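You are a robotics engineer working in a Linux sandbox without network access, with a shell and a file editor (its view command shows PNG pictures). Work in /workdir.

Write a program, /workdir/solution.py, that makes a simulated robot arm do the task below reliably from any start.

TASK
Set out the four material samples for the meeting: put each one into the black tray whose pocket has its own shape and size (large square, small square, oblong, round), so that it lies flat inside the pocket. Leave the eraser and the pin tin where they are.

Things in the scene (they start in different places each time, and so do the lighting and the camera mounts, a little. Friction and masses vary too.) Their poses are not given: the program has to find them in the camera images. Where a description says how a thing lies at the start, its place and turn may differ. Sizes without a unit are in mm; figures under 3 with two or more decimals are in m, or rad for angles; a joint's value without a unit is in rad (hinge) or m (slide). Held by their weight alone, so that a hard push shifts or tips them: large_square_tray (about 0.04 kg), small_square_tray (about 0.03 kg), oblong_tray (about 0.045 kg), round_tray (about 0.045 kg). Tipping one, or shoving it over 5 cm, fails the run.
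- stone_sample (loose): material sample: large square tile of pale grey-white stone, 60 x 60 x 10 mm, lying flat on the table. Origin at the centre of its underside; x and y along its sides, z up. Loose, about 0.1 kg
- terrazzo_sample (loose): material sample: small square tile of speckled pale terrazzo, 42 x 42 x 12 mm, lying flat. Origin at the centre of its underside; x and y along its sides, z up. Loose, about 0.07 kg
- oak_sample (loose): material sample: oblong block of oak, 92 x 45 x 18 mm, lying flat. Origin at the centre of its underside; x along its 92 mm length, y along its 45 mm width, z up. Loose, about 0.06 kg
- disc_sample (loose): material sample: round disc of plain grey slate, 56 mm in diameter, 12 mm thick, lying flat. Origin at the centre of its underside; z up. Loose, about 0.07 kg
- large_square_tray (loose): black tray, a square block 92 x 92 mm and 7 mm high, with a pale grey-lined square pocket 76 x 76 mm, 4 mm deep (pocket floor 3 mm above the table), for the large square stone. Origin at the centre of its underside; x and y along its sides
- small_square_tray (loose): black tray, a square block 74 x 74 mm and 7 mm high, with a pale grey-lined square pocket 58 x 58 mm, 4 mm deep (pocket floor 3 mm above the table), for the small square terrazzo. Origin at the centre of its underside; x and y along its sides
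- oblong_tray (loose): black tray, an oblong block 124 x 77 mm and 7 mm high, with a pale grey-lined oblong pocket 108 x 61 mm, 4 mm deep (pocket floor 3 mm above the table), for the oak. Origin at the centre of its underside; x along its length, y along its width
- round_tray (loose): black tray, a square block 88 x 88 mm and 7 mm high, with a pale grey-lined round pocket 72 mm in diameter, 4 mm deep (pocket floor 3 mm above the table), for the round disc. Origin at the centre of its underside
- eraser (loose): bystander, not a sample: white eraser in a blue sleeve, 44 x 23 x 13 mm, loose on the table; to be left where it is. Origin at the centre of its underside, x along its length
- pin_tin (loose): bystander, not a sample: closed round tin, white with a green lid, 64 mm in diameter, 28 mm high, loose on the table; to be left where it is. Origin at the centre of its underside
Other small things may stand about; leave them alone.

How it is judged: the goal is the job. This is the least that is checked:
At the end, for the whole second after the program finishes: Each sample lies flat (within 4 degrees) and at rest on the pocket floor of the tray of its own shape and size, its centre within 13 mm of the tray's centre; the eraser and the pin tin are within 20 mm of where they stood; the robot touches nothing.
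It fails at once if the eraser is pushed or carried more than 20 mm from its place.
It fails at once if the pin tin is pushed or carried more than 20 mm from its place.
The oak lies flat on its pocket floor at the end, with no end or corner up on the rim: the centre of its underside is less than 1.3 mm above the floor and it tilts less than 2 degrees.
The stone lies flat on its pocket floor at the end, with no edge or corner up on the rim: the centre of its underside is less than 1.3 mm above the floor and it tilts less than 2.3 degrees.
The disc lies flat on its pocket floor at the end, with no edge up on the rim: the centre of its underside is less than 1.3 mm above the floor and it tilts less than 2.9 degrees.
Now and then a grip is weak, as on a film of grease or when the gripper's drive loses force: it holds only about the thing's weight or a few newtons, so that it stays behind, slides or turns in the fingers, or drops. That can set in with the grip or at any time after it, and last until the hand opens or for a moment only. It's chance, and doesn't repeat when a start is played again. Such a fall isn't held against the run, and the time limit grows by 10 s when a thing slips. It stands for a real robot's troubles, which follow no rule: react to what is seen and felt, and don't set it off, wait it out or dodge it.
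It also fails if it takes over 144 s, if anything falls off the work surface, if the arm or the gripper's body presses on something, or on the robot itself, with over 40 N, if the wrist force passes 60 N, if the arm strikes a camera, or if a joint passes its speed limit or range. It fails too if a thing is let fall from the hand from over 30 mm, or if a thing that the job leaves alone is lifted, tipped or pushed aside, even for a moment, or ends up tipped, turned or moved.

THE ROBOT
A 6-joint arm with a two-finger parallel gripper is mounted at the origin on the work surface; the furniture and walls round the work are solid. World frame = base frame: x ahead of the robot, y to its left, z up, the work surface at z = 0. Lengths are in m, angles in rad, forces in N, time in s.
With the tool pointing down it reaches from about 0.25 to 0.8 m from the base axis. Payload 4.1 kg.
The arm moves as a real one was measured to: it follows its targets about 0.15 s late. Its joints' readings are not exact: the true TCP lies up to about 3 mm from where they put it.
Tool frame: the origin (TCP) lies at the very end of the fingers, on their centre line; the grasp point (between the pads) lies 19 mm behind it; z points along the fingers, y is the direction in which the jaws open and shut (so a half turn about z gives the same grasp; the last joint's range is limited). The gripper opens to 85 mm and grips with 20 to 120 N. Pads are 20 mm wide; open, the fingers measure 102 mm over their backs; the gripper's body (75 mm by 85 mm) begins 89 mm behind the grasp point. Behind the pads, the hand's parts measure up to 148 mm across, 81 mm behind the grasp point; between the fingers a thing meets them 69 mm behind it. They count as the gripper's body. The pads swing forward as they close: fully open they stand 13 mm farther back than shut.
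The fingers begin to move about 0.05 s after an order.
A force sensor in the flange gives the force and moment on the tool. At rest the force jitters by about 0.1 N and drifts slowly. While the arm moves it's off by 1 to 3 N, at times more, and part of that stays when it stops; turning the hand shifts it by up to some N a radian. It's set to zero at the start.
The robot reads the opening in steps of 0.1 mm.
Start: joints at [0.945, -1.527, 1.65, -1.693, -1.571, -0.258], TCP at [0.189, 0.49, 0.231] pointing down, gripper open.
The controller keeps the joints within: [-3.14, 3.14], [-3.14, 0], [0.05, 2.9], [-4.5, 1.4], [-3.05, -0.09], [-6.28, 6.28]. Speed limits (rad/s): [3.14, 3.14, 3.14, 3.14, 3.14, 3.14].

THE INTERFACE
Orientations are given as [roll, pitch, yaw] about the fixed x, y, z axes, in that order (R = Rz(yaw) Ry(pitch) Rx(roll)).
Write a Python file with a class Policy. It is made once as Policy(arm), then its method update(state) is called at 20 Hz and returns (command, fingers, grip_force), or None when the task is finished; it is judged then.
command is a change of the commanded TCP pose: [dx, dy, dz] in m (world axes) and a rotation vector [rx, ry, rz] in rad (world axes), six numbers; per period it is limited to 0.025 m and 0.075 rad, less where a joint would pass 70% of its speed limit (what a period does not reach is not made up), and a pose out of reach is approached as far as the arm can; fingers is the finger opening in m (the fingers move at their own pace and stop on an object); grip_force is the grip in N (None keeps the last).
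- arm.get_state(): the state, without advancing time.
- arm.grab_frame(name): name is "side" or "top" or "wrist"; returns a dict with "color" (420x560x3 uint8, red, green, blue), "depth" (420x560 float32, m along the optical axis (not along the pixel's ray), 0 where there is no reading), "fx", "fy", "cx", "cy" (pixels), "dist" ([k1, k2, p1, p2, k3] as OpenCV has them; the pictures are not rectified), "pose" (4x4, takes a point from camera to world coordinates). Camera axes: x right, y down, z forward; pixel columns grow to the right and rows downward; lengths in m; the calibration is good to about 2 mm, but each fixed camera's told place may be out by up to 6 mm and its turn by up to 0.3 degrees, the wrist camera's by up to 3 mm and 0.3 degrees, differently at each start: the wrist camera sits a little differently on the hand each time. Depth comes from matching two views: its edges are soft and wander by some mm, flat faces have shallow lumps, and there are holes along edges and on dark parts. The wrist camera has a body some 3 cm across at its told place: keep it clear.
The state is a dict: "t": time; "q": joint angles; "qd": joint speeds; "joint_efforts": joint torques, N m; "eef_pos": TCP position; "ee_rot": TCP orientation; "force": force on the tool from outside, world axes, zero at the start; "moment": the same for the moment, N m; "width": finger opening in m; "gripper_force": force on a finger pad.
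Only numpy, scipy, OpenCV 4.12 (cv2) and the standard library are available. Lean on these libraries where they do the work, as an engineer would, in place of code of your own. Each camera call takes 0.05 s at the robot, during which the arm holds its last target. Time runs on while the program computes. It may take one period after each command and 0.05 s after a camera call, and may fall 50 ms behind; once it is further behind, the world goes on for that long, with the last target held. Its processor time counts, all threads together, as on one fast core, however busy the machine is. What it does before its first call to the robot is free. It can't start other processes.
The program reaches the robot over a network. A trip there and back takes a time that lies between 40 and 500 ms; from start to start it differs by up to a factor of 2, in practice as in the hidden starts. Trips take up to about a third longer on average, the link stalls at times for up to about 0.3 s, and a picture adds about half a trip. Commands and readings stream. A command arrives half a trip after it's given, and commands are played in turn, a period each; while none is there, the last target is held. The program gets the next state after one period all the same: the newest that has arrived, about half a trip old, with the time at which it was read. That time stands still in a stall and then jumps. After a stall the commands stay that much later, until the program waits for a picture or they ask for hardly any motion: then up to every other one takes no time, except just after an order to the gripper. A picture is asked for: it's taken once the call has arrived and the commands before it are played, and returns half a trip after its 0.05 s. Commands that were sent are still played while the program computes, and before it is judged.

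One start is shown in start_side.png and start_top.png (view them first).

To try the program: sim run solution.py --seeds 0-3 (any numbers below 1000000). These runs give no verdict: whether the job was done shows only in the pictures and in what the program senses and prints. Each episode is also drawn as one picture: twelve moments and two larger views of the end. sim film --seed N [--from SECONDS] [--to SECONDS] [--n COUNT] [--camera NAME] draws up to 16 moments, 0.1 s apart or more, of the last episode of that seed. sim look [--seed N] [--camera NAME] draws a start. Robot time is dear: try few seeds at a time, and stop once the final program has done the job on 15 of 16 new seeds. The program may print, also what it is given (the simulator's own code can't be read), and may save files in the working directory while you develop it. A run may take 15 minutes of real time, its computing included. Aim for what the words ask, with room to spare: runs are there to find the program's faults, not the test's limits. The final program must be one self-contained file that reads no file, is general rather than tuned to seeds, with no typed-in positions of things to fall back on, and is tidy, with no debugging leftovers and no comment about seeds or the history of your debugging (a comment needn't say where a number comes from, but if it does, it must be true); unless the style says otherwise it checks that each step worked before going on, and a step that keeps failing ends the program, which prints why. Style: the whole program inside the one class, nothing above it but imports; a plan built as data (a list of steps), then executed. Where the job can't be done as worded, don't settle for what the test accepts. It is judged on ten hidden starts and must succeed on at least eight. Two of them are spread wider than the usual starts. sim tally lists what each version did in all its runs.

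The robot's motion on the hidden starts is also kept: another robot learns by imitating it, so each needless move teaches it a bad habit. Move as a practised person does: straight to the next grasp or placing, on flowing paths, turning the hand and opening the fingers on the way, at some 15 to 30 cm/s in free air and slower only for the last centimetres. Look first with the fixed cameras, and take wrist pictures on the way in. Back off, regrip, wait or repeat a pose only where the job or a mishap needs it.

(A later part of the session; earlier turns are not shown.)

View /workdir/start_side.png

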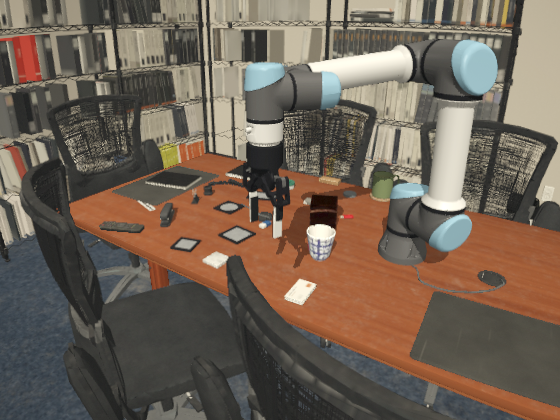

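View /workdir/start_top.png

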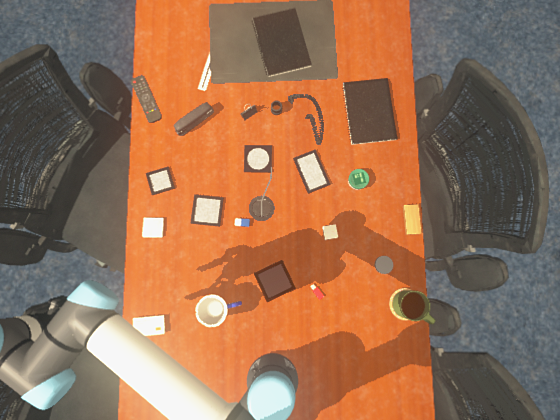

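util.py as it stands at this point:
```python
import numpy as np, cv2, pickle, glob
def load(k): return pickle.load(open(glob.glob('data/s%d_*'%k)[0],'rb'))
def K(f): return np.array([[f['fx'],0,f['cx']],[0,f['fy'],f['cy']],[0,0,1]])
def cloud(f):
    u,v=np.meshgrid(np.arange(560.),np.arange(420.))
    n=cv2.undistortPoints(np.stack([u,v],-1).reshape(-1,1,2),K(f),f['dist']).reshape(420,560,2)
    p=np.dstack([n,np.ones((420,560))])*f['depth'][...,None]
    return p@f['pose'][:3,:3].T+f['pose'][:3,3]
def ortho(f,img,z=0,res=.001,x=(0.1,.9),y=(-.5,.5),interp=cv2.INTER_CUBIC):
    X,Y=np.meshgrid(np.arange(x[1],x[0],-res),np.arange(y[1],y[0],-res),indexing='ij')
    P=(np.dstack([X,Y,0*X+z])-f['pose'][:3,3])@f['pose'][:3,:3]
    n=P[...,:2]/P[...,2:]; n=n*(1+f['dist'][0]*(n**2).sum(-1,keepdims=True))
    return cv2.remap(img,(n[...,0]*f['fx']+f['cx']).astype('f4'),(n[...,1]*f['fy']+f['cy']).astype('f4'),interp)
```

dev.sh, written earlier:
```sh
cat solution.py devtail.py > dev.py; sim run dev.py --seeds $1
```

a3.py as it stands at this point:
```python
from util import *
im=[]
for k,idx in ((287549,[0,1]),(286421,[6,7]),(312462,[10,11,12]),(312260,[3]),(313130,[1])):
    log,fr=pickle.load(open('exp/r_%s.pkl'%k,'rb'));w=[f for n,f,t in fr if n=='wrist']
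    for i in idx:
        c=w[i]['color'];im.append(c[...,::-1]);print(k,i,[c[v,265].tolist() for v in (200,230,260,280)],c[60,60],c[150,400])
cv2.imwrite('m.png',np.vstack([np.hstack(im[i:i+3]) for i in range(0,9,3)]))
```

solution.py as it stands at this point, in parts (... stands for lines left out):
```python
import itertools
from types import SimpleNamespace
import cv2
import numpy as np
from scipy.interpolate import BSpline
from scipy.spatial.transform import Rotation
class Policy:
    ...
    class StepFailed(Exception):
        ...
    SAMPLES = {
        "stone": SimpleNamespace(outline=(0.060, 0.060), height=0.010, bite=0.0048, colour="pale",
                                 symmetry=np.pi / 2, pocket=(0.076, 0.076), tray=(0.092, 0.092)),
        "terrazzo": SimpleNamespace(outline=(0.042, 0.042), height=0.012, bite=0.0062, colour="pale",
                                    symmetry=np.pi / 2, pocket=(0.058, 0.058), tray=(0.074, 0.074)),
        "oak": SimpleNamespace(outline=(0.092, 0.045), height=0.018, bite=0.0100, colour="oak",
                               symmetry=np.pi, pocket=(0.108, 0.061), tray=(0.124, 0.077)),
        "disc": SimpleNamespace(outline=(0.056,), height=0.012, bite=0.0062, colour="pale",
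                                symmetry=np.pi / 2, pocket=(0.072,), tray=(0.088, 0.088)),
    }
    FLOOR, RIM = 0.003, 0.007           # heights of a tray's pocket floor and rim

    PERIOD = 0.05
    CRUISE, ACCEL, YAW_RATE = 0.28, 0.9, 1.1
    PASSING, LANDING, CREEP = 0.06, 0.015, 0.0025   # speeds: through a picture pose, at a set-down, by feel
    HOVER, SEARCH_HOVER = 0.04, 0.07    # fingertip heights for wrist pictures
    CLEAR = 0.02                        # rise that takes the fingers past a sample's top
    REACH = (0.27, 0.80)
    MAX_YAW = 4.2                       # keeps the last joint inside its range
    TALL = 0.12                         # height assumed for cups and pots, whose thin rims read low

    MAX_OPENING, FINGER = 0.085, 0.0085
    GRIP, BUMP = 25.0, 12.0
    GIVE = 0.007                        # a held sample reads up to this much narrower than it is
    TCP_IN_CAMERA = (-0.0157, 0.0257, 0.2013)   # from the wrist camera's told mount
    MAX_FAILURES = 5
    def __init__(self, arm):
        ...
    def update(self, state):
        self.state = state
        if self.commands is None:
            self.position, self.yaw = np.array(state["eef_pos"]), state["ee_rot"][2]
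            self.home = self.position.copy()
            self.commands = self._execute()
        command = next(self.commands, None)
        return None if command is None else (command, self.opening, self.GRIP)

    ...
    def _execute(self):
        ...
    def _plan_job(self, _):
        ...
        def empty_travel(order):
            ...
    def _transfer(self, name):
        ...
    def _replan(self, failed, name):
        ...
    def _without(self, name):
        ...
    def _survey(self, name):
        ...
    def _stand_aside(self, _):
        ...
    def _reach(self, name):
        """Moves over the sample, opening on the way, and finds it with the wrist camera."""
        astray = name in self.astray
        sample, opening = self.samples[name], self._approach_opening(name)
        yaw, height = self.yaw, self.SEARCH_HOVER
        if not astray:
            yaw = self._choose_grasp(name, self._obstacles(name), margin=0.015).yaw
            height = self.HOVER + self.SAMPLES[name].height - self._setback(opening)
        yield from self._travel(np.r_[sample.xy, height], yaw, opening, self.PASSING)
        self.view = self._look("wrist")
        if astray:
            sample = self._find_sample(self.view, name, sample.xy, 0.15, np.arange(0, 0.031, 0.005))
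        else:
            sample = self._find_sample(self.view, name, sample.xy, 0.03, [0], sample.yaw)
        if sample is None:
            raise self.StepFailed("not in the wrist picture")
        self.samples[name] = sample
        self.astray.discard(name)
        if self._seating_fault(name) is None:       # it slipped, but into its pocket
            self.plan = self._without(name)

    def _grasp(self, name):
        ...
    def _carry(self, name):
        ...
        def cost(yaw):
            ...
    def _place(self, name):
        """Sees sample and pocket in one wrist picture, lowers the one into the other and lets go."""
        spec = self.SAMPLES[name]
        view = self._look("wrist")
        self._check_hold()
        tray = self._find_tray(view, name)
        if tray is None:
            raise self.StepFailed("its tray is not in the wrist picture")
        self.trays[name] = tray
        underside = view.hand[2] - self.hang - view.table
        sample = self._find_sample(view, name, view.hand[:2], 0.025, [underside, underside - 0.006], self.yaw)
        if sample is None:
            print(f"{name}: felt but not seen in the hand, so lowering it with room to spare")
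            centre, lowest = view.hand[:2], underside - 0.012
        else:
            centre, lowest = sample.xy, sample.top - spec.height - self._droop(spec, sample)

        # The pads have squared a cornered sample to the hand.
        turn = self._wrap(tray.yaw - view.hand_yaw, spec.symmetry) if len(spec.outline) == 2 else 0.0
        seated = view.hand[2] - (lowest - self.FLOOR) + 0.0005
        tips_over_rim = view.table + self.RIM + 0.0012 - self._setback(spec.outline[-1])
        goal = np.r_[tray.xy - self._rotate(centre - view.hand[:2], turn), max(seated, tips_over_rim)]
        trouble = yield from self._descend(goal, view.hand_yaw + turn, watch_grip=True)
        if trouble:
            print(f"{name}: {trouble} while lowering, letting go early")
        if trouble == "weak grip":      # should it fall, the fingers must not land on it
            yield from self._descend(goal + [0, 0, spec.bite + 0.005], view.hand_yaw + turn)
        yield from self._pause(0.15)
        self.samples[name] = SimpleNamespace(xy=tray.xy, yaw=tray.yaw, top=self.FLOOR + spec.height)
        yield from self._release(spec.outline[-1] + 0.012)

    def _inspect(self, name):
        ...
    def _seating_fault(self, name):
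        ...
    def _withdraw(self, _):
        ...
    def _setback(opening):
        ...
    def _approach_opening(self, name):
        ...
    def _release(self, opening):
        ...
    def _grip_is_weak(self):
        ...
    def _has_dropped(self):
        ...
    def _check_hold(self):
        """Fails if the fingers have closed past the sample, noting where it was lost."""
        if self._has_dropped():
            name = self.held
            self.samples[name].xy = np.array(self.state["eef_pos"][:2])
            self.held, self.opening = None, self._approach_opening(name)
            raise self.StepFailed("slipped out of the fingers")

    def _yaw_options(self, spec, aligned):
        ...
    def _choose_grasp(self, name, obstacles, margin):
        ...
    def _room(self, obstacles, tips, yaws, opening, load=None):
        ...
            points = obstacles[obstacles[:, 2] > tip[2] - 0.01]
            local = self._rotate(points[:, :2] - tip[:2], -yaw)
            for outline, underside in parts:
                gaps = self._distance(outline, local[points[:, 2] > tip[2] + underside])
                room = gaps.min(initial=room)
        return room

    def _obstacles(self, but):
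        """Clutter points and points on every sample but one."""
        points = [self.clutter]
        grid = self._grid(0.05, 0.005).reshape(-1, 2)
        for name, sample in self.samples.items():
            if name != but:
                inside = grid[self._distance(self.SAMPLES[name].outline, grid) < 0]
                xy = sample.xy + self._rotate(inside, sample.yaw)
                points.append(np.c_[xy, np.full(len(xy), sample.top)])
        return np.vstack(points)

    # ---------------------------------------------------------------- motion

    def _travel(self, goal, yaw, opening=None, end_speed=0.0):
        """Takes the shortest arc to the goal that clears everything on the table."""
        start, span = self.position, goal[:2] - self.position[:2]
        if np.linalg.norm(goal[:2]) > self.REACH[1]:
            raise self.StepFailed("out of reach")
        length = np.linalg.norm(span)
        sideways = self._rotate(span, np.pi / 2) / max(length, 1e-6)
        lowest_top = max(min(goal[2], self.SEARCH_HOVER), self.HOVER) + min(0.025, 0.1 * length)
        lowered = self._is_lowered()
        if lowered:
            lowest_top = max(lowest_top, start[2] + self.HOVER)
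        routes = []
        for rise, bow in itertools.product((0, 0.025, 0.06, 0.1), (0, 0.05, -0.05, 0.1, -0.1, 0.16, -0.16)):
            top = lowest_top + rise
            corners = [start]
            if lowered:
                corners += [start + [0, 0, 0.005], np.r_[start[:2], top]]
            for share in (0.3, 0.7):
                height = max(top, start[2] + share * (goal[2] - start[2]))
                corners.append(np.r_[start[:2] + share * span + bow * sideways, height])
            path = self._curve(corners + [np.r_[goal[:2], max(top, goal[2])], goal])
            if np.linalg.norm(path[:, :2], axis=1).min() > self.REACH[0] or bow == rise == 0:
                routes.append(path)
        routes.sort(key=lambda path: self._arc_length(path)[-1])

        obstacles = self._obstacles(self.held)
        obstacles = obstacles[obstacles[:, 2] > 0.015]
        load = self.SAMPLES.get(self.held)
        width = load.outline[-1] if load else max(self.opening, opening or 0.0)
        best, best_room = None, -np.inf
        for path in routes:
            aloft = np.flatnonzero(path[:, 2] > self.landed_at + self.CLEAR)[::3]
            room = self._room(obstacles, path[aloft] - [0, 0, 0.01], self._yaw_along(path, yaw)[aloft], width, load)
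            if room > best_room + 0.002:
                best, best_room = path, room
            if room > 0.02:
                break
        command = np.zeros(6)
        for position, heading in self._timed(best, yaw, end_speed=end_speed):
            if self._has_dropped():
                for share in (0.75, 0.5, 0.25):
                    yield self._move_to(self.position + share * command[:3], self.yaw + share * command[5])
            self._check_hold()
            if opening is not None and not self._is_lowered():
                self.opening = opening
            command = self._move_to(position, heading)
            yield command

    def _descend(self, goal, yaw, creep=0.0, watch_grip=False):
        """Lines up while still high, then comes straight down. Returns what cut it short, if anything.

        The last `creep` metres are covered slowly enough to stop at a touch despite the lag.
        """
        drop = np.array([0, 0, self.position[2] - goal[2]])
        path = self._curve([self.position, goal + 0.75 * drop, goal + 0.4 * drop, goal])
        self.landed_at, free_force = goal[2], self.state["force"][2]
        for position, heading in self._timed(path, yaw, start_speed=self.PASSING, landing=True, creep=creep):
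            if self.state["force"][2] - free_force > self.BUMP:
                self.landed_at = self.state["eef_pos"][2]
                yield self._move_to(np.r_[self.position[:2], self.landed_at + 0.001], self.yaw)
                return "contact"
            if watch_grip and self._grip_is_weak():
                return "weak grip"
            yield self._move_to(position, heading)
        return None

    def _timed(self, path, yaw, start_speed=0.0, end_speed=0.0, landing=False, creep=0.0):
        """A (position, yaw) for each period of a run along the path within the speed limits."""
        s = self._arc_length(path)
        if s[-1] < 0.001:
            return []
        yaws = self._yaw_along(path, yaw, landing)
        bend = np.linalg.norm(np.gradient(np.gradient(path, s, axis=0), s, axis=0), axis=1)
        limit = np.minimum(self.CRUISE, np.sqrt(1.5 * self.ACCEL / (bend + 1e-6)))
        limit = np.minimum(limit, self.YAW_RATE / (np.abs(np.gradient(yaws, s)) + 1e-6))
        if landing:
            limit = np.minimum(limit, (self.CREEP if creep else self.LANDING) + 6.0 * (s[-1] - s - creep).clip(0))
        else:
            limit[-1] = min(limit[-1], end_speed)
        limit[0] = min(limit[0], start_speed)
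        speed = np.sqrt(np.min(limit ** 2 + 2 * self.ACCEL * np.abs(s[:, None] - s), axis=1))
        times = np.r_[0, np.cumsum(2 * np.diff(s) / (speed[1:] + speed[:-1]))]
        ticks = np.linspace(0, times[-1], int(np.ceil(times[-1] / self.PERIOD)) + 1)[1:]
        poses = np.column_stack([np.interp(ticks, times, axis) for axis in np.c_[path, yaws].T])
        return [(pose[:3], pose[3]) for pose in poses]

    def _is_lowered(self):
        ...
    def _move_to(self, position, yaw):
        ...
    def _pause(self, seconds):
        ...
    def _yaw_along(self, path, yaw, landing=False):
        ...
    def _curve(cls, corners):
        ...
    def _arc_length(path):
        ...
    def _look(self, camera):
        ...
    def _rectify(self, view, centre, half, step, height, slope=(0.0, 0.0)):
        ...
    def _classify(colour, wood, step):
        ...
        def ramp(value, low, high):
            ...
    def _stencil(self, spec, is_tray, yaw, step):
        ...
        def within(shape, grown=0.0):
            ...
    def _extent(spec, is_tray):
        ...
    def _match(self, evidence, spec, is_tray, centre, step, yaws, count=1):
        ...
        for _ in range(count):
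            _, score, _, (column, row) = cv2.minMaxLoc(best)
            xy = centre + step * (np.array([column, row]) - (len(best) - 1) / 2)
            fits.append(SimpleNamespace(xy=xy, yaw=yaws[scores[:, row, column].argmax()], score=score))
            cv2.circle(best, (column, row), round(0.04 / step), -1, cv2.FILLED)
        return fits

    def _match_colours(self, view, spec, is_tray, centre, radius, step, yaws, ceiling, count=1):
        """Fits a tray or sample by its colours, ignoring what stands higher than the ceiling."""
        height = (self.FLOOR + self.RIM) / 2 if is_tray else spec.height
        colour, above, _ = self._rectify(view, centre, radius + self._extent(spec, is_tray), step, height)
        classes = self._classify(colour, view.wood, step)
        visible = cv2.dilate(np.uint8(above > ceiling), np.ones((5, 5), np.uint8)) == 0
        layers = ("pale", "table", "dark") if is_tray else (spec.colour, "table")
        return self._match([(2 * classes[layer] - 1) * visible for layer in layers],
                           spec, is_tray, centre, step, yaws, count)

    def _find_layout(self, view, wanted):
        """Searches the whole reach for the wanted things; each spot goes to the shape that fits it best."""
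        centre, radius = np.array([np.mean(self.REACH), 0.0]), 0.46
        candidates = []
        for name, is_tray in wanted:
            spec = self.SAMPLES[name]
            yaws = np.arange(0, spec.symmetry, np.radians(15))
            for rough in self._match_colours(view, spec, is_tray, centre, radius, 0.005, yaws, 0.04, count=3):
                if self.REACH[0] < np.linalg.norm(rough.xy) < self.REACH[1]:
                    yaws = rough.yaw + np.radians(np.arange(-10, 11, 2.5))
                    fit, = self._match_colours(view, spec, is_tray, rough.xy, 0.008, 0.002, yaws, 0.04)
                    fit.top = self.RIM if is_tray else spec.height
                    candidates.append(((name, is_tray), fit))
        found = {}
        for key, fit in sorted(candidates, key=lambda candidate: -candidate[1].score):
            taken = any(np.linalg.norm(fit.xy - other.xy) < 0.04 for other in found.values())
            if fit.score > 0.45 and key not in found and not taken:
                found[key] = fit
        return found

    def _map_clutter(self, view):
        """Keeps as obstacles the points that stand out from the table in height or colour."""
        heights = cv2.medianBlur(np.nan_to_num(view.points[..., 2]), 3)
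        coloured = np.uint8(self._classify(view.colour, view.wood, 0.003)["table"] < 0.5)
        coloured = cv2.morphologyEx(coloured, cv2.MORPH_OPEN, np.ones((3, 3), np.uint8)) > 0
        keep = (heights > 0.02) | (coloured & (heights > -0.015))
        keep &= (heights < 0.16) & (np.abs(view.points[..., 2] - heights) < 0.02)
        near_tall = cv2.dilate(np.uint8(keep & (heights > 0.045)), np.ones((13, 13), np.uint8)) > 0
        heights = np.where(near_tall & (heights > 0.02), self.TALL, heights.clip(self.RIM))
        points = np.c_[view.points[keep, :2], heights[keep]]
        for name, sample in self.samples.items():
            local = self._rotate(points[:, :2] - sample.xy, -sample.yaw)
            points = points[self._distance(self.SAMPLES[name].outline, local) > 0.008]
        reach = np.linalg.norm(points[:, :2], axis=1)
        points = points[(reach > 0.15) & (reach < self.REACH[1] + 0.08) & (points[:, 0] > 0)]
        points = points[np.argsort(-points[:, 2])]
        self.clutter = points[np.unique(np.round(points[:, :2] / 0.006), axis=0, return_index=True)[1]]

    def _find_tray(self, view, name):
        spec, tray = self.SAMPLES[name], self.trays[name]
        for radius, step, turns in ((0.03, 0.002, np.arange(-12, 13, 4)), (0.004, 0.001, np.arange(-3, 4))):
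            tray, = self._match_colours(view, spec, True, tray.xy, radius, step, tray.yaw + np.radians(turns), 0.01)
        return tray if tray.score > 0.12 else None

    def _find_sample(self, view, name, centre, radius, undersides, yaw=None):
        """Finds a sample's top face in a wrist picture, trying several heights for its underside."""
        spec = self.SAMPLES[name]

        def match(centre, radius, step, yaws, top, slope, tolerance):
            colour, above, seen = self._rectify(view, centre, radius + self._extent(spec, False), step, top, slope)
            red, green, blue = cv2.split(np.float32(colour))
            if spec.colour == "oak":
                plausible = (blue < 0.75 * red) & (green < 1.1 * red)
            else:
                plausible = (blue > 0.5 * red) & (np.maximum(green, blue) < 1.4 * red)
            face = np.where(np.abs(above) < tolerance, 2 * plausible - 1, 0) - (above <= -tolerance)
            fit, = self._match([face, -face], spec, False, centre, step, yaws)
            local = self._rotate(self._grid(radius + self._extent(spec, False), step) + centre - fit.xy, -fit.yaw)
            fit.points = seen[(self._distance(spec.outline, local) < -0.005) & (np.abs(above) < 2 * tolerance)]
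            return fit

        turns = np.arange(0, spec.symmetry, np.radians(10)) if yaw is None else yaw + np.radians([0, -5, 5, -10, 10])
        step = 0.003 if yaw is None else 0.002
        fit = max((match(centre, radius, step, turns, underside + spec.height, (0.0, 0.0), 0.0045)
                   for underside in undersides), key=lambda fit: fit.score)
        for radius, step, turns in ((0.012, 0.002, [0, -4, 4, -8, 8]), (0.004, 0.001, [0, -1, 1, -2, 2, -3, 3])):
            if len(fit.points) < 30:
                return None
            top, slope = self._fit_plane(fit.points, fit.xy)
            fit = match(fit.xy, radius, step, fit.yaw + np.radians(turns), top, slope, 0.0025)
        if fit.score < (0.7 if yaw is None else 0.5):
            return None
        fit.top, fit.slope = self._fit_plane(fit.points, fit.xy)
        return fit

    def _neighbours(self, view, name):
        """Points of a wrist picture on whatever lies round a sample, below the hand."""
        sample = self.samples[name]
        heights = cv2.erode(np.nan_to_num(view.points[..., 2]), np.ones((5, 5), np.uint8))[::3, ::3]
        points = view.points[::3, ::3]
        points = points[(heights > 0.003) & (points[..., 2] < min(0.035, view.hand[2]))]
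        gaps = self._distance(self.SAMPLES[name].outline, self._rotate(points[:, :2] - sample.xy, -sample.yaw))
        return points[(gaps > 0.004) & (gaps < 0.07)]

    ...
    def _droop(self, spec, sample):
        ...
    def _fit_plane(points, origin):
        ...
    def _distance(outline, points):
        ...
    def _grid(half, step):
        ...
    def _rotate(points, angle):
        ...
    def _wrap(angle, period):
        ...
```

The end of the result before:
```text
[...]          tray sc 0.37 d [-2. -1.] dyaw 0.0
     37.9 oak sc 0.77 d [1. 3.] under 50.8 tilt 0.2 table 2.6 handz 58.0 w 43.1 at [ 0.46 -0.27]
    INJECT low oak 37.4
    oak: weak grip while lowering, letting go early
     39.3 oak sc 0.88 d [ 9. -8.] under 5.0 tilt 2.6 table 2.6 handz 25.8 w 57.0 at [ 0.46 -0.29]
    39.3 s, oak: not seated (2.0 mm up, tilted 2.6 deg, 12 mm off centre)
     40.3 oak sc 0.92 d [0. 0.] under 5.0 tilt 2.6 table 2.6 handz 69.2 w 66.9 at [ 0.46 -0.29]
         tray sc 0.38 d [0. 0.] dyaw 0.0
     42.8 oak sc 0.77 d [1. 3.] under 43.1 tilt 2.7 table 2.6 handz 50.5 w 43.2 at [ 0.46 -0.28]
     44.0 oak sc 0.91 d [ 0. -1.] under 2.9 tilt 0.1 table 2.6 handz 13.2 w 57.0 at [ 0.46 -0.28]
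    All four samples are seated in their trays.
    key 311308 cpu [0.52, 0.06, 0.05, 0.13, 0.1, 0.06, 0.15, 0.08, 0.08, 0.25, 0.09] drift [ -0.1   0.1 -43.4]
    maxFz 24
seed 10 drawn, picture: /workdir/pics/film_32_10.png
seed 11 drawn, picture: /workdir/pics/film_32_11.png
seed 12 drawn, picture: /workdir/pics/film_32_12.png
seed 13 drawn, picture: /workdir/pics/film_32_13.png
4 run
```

```bash
cd /workdir; python3 - <<'E'
s=open('solution.py').read()
def rep(a,b):
    global s
    assert s.count(a)==1,(a,s.count(a)); s=s.replace(a,b)
def between(a,b,new):
    global s
    i=s.index(a);j=s.index(b,i);s=s[:i]+new+s[j:]
rep('''        command = next(self.commands, None)
''','''        if self.held and state["gripper_force"] > 0.5:      # where to look if it falls
            self.samples[self.held].xy = np.array(state["eef_pos"][:2])
        command = next(self.commands, None)
''')
between('''        """Fails if the fingers have closed''','''            raise self.StepFailed("slipped''','''        if self._has_dropped():
            self.held, self.opening = None, self._approach_opening(self.held)
''')
rep("REACH = (0.27, 0.80)","REACH = (0.25, 0.80)")
rep("CRUISE, ACCEL, YAW_RATE = 0.28, 0.9, 1.1","CRUISE, ACCEL = 0.28, 0.9\n    YAW_RATE, WRIST_RATE = 1.2, 1.7     # turning of the hand in the world, and against the arm")
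rep('''        if landing:
            limit''','''        wrist = np.unwrap(np.arctan2(path[:, 1], path[:, 0])) - yaws
        limit = np.minimum(limit, self.WRIST_RATE / (np.abs(np.gradient(wrist, s)) + 1e-6))
        if landing:
            limit''')
between("    def _travel(","        command = np.zeros(6)",'''    def _travel(self, goal, yaw, opening=None, end_speed=0.0):
        """Moves through free air, turning and opening on the way; brakes if the sample is lost."""
        if np.linalg.norm(goal[:2]) > self.REACH[1]:
            raise self.StepFailed("out of reach")
        path = self._route(goal, yaw, max(self.opening, opening or 0.0))
''')
rep("self._timed(best, yaw, end_speed","self._timed(path, yaw, end_speed")
rep("    def _descend(self",'''    def _route(self, goal, yaw, opening):
        """The shortest arc to the goal that clears everything on the table, or else the roomiest."""
        start, span = self.position, goal[:2] - self.position[:2]
        length = np.linalg.norm(span)
        sideways = self._rotate(span, np.pi / 2) / max(length, 1e-6)
        lowest_top = np.clip(goal[2], self.HOVER, self.SEARCH_HOVER) + min(0.025, 0.1 * length)
        if self._is_lowered():
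            lowest_top = max(lowest_top, start[2] + self.HOVER)
        paths = []
        for rise, bow in itertools.product((0, 0.025, 0.06, 0.1), (0, 0.05, -0.05, 0.1, -0.1, 0.16, -0.16)):
            top = lowest_top + rise
            corners = [start]
            if self._is_lowered():
                corners += [start + [0, 0, 0.005], np.r_[start[:2], top]]
            for share in (0.3, 0.7):
                height = max(top, start[2] + share * (goal[2] - start[2]))
                corners.append(np.r_[start[:2] + share * span + bow * sideways, height])
            path = self._curve(corners + [np.r_[goal[:2], max(top, goal[2])], goal])
            radii = np.linalg.norm(path[:, :2], axis=1)
            if abs(bow) <= length / 2 and radii.min() > min(self.REACH[0], radii[0], radii[-1]) - 0.001:
                paths.append(path)

        between_fingers = [n for n, sample in self.samples.items() if np.linalg.norm(sample.xy - start[:2]) < 0.02]
        obstacles = self._obstacles(self.held, *between_fingers)
        obstacles = obstacles[obstacles[:, 2] > 0.015]
        best, best_room = None, -np.inf
        for path in sorted(paths, key=lambda path: self._arc_length(path)[-1]):
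            aloft = np.flatnonzero(path[:, 2] > self.landed_at + self.CLEAR)[::3]
            tips = path[aloft] + [0, 0, self._setback(opening) - 0.012]
            room = self._room(obstacles, tips, self._yaw_along(path, yaw)[aloft], opening, self.SAMPLES.get(self.held))
            if room > best_room + 0.005:
                best, best_room = path, room
            if best_room > 0.02:
                break
        if best is None:
            raise self.StepFailed("no way round the robot's base")
        return best

    def _descend(self''')
rep("        path = self._route(goal, yaw, max(self.opening, opening or 0.0))\n",
"        width = self.SAMPLES[self.held].outline[-1] if self.held else max(self.opening, opening or 0.0)\n        path = self._route(goal, yaw, width)\n")
rep('''_obstacles(self, but):
        """Clutter points and points on every sample but one."""''','''_obstacles(self, *ignored):
        """Clutter points and points on the samples, but for the ignored ones."""''')
rep("if name != but:","if name not in ignored:")
rep('''        if sample is None:
            raise self.StepFailed("not in the wrist picture")
''','''        if sample is None or self._is_another(name, sample):
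            raise self.StepFailed("not in the wrist picture")
''')
rep('''                    candidates.append(((name, is_tray), fit))
''','''                    if is_tray or not self._is_another(name, fit):
                        candidates.append(((name, is_tray), fit))
''')
rep("fit.score > 0.45","fit.score > 0.55")
rep("    def _map_clutter(",'''    def _is_another(self, name, fit):
        """Whether a fit has landed on one of the other samples."""
        return any(np.linalg.norm(fit.xy - other.xy) < 0.02 and abs(fit.top - other.top) < 0.007
                   for n, other in self.samples.items() if n != name)

    def _map_clutter(''')
open('solution.py','w').write(s)
E
cat > a4.py <<'E'
from util import *
import sys
ims=[]
for k in sys.argv[1:]:
    log,fr=pickle.load(open('exp/r_%s.pkl'%k,'rb'));f=fr[0][1]
    a=ortho(f,f['color'][...,::-1].copy(),res=.002,x=(.1,.85),y=(-.5,.55))
    P=np.array([s['eef_pos'] for s,*_ in log]);t=np.array([s['t'] for s,*_ in log])
    cv2.polylines(a,[np.int32(np.c_[(.55-P[:,1])/.002,(.85-P[:,0])/.002])],False,(255,0,0),2)
    b=np.full((150,a.shape[1],3),255,'u1');v=np.r_[0,np.linalg.norm(np.diff(P,axis=0),axis=1)/np.maximum(np.diff(t),.02)]
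    cv2.polylines(b,[np.int32(np.c_[t/t[-1]*a.shape[1],148-v*300])],False,(0,180,0),1)
    cv2.polylines(b,[np.int32(np.c_[t/t[-1]*a.shape[1],148-P[:,2]*1000])],False,(0,0,255),1)
    cv2.putText(a,k,(5,20),0,.6,(255,255,255),2);ims.append(np.vstack([a,b]))
while len(ims)%3: ims.append(0*ims[0])
cv2.imwrite('m.png',np.vstack([np.hstack(ims[i:i+3]) for i in range(0,len(ims),3)]))
E
sh dev.sh 14-19 > o.txt; grep -vE '^ +[0-9.]+ [a-z]+ sc|tray sc|printed|drawn' o.txt; python3 a4.py $(grep -o 'key [0-9]*' o.txt | cut -c5-)
```

View /workdir/m.png

```text
seed 14: ran (29.17 s, 0.74 s of it while the program computed)
  peaks (forces smoothed over 0.04 s; joint_speed as a share of its limit): {'wrist_N': 13.1, 'joint_speed': 0.45}
    4.2 s, disc: slipped out of the fingers
    All four samples are seated in their trays.
    key 287295 cpu [0.52, 0.05, 0.07, 0.07, 0.09] drift [ -0.1   0.1 -39.2]
    maxFz 29
seed 15: ran (35.49 s, 0.72 s of it while the program computed)
  peaks (forces smoothed over 0.04 s; joint_speed as a share of its limit): {'wrist_N': 19.96, 'joint_speed': 0.43}
    All four samples are seated in their trays.
    key 291058 cpu [0.5, 0.06, 0.08, 0.09, 0.06, 0.06] drift [ -0.2  -0.1 -44.5]
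    maxFz 27
seed 16: ran (27.86 s, 0.72 s of it while the program computed)
  peaks (forces smoothed over 0.04 s; joint_speed as a share of its limit): {'wrist_N': 18.05, 'joint_speed': 0.51}
    All four samples are seated in their trays.
    key 285004 cpu [0.52, 0.06, 0.07, 0.06, 0.09] drift [ -0.1  -0.  -44.8]
    maxFz 29
seed 17: ran (34.93 s, 0.82 s of it while the program computed)
  peaks (forces smoothed over 0.04 s; joint_speed as a share of its limit): {'wrist_N': 12.72, 'joint_speed': 0.49}
    All four samples are seated in their trays.
    key 308217 cpu [0.53, 0.06, 0.09, 0.09, 0.07, 0.06, 0.08] drift [ -0.1  -0.  -55.3]
    maxFz 30
seed 18: ran (26.66 s, 0.72 s of it while the program computed)
  peaks (forces smoothed over 0.04 s; joint_speed as a share of its limit): {'wrist_N': 10.86, 'joint_speed': 0.48}
    All four samples are seated in their trays.
    key 282060 cpu [0.47, 0.06, 0.06, 0.07, 0.08] drift [ -0.1   0.  -38.2]
    maxFz 24
seed 19: ran (33.72 s, 0.82 s of it while the program computed)
  peaks (forces smoothed over 0.04 s; joint_speed as a share of its limit): {'wrist_N': 12.14, 'joint_speed': 0.26}
    26.9 s, disc: slipped out of the fingers
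    All four samples are seated in their trays.
    key 292573 cpu [0.49, 0.06, 0.06, 0.09, 0.06, 0.08, 0.05] drift [ -0.1  -0.1 -38.2]
    maxFz 13
6 run
```

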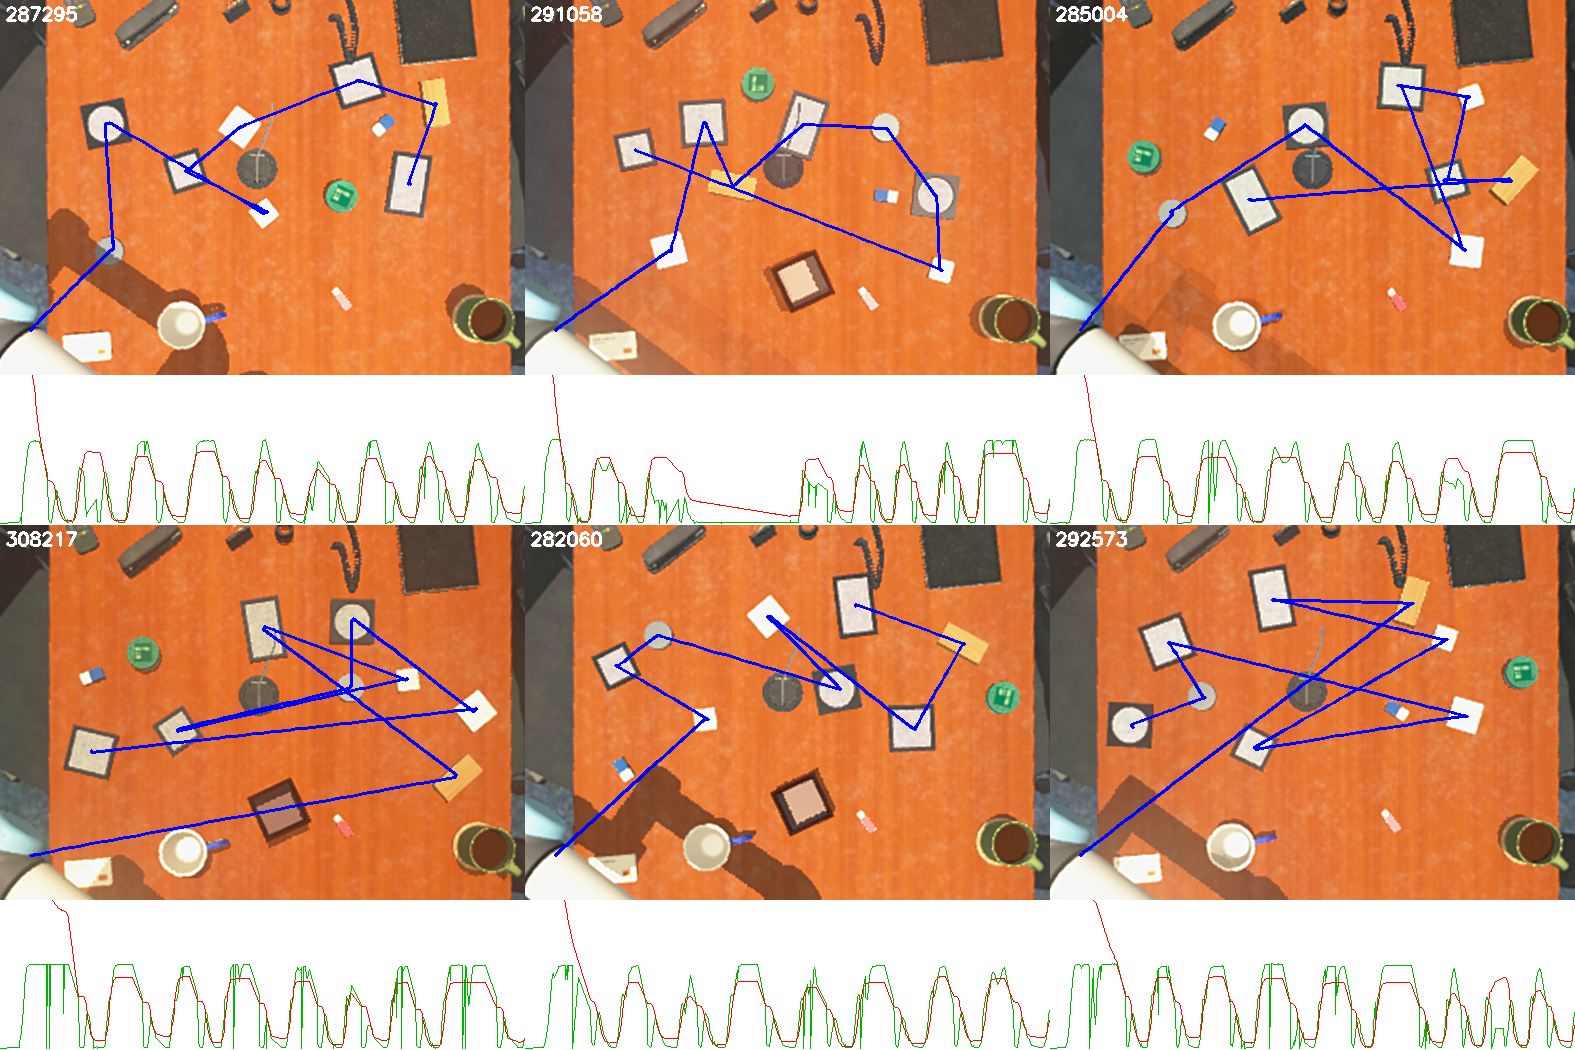

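```bash
cd /workdir; grep -A8 'seed 15:' o.txt | cut -c1-120; cat > a5.py <<'E'
from util import *
from solution import Policy
log,fr=pickle.load(open('exp/r_291058.pkl','rb'))
class A:
    def grab_frame(s,n): return s.f
    def get_state(s): return log[0][0]
a=A();p=Policy(a);a.f=fr[0][1];p._survey(None)
n,a.f,t=fr[4];p.yaw=[y for s,_,y,_ in log if s['t']<=t][-1]
v=p._look('wrist');s=p.samples['oak'];q=p._find_sample(v,'oak',s.xy,.03,[0],s.yaw);print(s.yaw,q.yaw,p.yaw,v.hand_yaw,q.score);p.samples['oak']=q
N=p._neighbours(v,'oak');L=np.c_[p._rotate(N[:,:2]-q.xy,-q.yaw),N[:,2]];print((L[(abs(L[:,0])<.014)&(abs(L[:,1])<.046)]*1e3).round(0),p._choose_grasp('oak',N,.004))
z=v.points[...,2];hh=cv2.applyColorMap(np.clip((np.nan_to_num(z)+.005)/.06*255,0,255).astype('u1'),cv2.COLORMAP_TURBO);hh[np.isnan(z)]=0
cv2.imwrite('m.png',cv2.resize(np.hstack([a.f['color'][...,::-1],hh]),None,fx=1.5,fy=1.5))
E
python3 a5.py
```

View /workdir/m.png

```text
seed 15: ran (35.49 s, 0.72 s of it while the program computed)
  peaks (forces smoothed over 0.04 s; joint_speed as a share of its limit): {'wrist_N': 19.96, 'joint_speed': 0.43}
  printed:
     2.6 stone sc 0.94 d [-2. -2.] under -0.1 tilt 0.2 table 3.0 handz 55.3 w 82.0 at [0.35 0.26]
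         tray sc 0.25 d [ 3. -5.] dyaw -1.0
     6.0 stone sc 0.78 d [ 0. -2.] under 51.6 tilt 0.4 table 3.4 handz 54.2 w 57.6 at [0.59 0.19]
     7.4 stone sc 0.92 d [0. 0.] under 2.9 tilt 0.1 table 3.5 handz 6.4 w 72.0 at [0.61 0.19]
     9.9 oak sc 0.91 d [ 0. -2.] under -0.0 tilt 0.1 table 3.1 handz 61.5 w 66.9 at [0.48 0.13]
         tray sc 0.19 d [ 2. -6.] dyaw 0.0
1.3526301702956052 1.3700834628155485 1.3537420082731124 1.4041305493529102 0.9119930267333984
[[-1. 38. 35.]] namespace(yaw=np.float64(1.3700834628155485), tips=np.float64(0.007963857693373958), cost=np.float64(8.227141985273251), cramped=np.True_)
```

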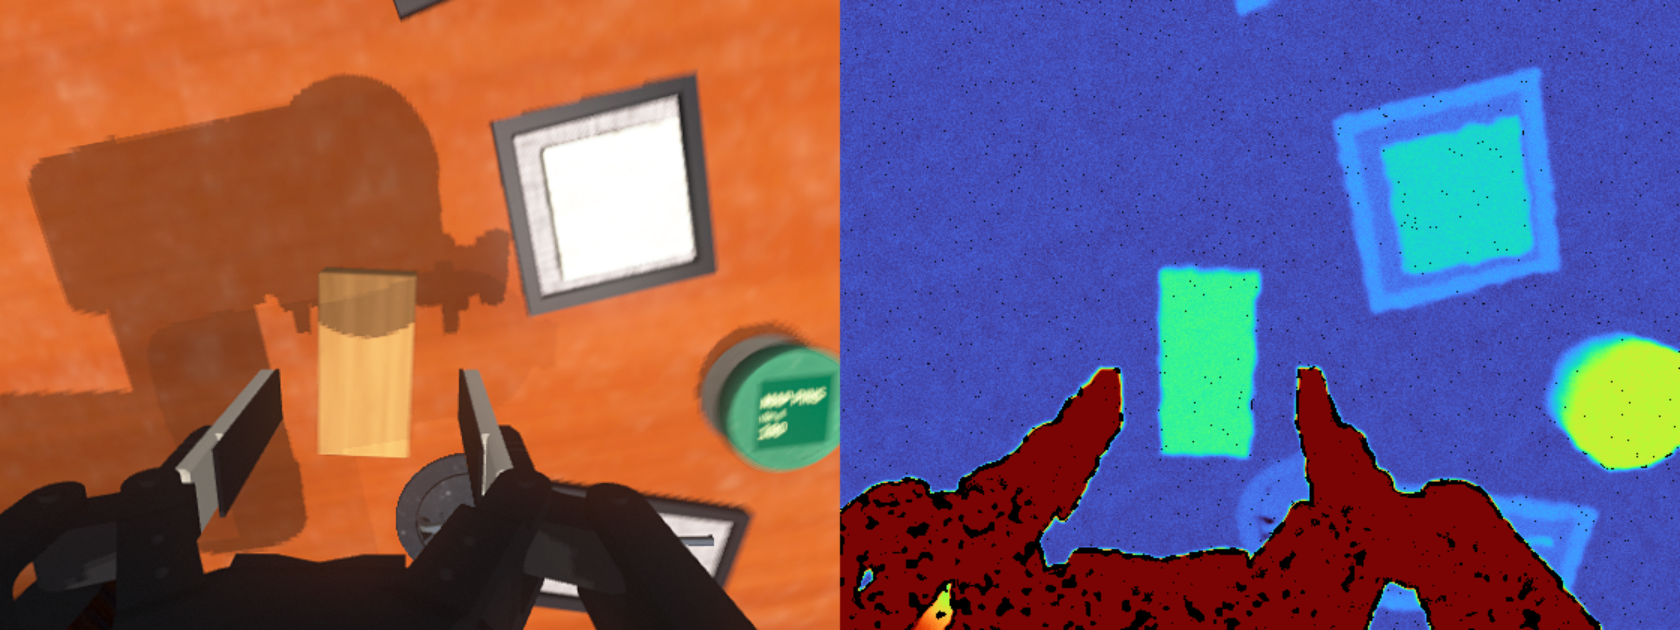

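```bash
cd /workdir; python3 - <<'E'
s=open('solution.py').read()
def rep(a,b):
    global s
    assert s.count(a)==1,(a,s.count(a)); s=s.replace(a,b)
def between(a,b,new):
    global s
    i=s.index(a);j=s.index(b,i);s=s[:i]+new+s[j:]
between("        heights = cv2.erode(","        gaps = self._distance(self.SAMPLES[name].outline, self._rotate(points",
'''        heights = np.nan_to_num(view.points[..., 2])
        solid = cv2.erode(heights, np.ones((5, 5), np.uint8)) > 0.003
        by_the_hand = cv2.dilate(heights, np.ones((15, 15), np.uint8)) > view.hand[2] - 0.005
        points = view.points[::3, ::3][(solid & ~by_the_hand)[::3, ::3]]
''')
between("    def _match_colours(","    def _find_layout",'''    def _colour_evidence(self, view, spec, is_tray, centre, radius, step, ceiling):
        """Evidence maps for a tray or sample from colour, blank where something higher hides the place."""
        height = (self.FLOOR + self.RIM) / 2 if is_tray else spec.height
        colour, above, seen = self._rectify(view, centre, radius + self._extent(spec, is_tray), step, height)
        classes = self._classify(colour, view.wood, step)
        visible = cv2.dilate(np.uint8(above > ceiling), np.ones((5, 5), np.uint8)) == 0
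        layers = ("pale", "table", "dark") if is_tray else (spec.colour, "table")
        return [(2 * classes[layer] - 1) * visible for layer in layers], np.where(visible, seen[..., 2], np.nan)

''')
rep('''            for rough in self._match_colours(view, spec, is_tray, centre, radius, 0.005, yaws, 0.04, count=3):
''','''            evidence, _ = self._colour_evidence(view, spec, is_tray, centre, radius, 0.005, 0.04)
            for rough in self._match(evidence, spec, is_tray, centre, 0.005, yaws, count=3):
''')
rep('''                    yaws = rough.yaw + np.radians(np.arange(-10, 11, 2.5))
                    fit, = self._match_colours(view, spec, is_tray, rough.xy, 0.008, 0.002, yaws, 0.04)
''','''                    evidence, _ = self._colour_evidence(view, spec, is_tray, rough.xy, 0.008, 0.002, 0.04)
                    fit, = self._match(evidence, spec, is_tray, rough.xy, 0.002,
                                       rough.yaw + np.radians(np.arange(-10, 11, 2.5)))
''')
between("    def _find_tray(","    def _find_sample",'''    W = 0.5
    def _find_tray(self, view, name):
        """Finds a tray in a wrist picture by colour and by height, which glare and shadow leave alone."""
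        spec, tray = self.SAMPLES[name], self.trays[name]
        levels = (self.FLOOR, 0.0, self.RIM)
        for radius, step, turns in ((0.03, 0.002, np.arange(-12, 13, 4)), (0.004, 0.001, np.arange(-3, 4))):
            by_colour, heights = self._colour_evidence(view, spec, True, tray.xy, radius, step, 0.006)
            by_height = [np.nan_to_num(np.clip(2 - np.abs(heights - level) / 0.001, -1, 1)) for level in levels]
            evidence = np.array(by_colour) * (1 - self.W) + np.array(by_height) * self.W
            tray, = self._match(evidence, spec, True, tray.xy, step, tray.yaw + np.radians(turns))
        return tray if tray.score > 0.1 else None

''')
open('solution.py','w').write(s)
E
cat > a6.py <<'E'
from util import *
from solution import Policy
np.set_printoptions(precision=2,suppress=True,linewidth=200)
class A:
    def grab_frame(s,n): return s.f
    def get_state(s): return s.st
res={};true=[];cr=0
for fn in glob.glob('exp/r_*.pkl'):
    log,fr=pickle.load(open(fn,'rb'))
    a=A();a.st=log[0][0];p=Policy(a);a.f=fr[0][1];p._survey(None);T=dict(p.trays);S=dict(p.samples)
    V=[]
    for n,f,t in fr:
        if n!='wrist': continue
        a.f=f;p.yaw=0;v=p._look('wrist');v.o=[o for s,_,y,o in log if s['t']<=t][-2];V.append(v)
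    for v,w in zip(V,V[1:]):
        for n in T:
            x=p.SAMPLES[n].outline[-1]
            if v.o<x and abs(w.o-x-.012)<1e-4 and np.linalg.norm(w.hand[:2]-T[n].xy)<.03:
                p.trays=dict(T);p.W=.5;ref=p._find_tray(w,n);q=p._find_sample(w,n,ref.xy,.025,[.003],ref.yaw)
                if q and abs(q.top-p.SAMPLES[n].height-.003)<.001: true.append(np.r_[abs(p._rotate(q.xy-ref.xy,-ref.yaw))*1e3])
                for W in (0,.5,1):
                    p.W=W;g=p._find_tray(v,n)
                    res.setdefault(W,[]).append([np.linalg.norm(g.xy-ref.xy)*1e3,abs(np.degrees(g.yaw-ref.yaw)),g.score] if g else [99,99,0])
for W,r in res.items():
    r=np.array(r);print(W,len(r),'pos',np.percentile(r[:,0],[50,90,100]),'yaw',np.percentile(r[:,1],[50,90,100]),'score',np.percentile(r[:,2],[0,10,50]))
print('placed offsets',np.percentile(np.max(true,1),[50,80,90,100]))
E
python3 a6.py; python3 a5.py
```

```text
0 84 pos [1.   1.41 3.  ] yaw [0. 1. 1.] score [0.18 0.3  0.4 ]
0.5 84 pos [0.5 1.  3. ] yaw [0. 1. 1.] score [0.17 0.28 0.38]
1 84 pos [1. 1. 3.] yaw [0. 1. 2.] score [0.17 0.26 0.37]
placed offsets [1.17 2.09 2.22 9.28]
1.3526301702956052 1.3700834628155485 1.3537420082731124 1.4041305493529102 0.9119930267333984
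[] namespace(yaw=np.float64(1.3700834628155485), tips=np.float64(0.007963857693373958), cost=np.float64(0.016341454542436074), cramped=np.False_)
```

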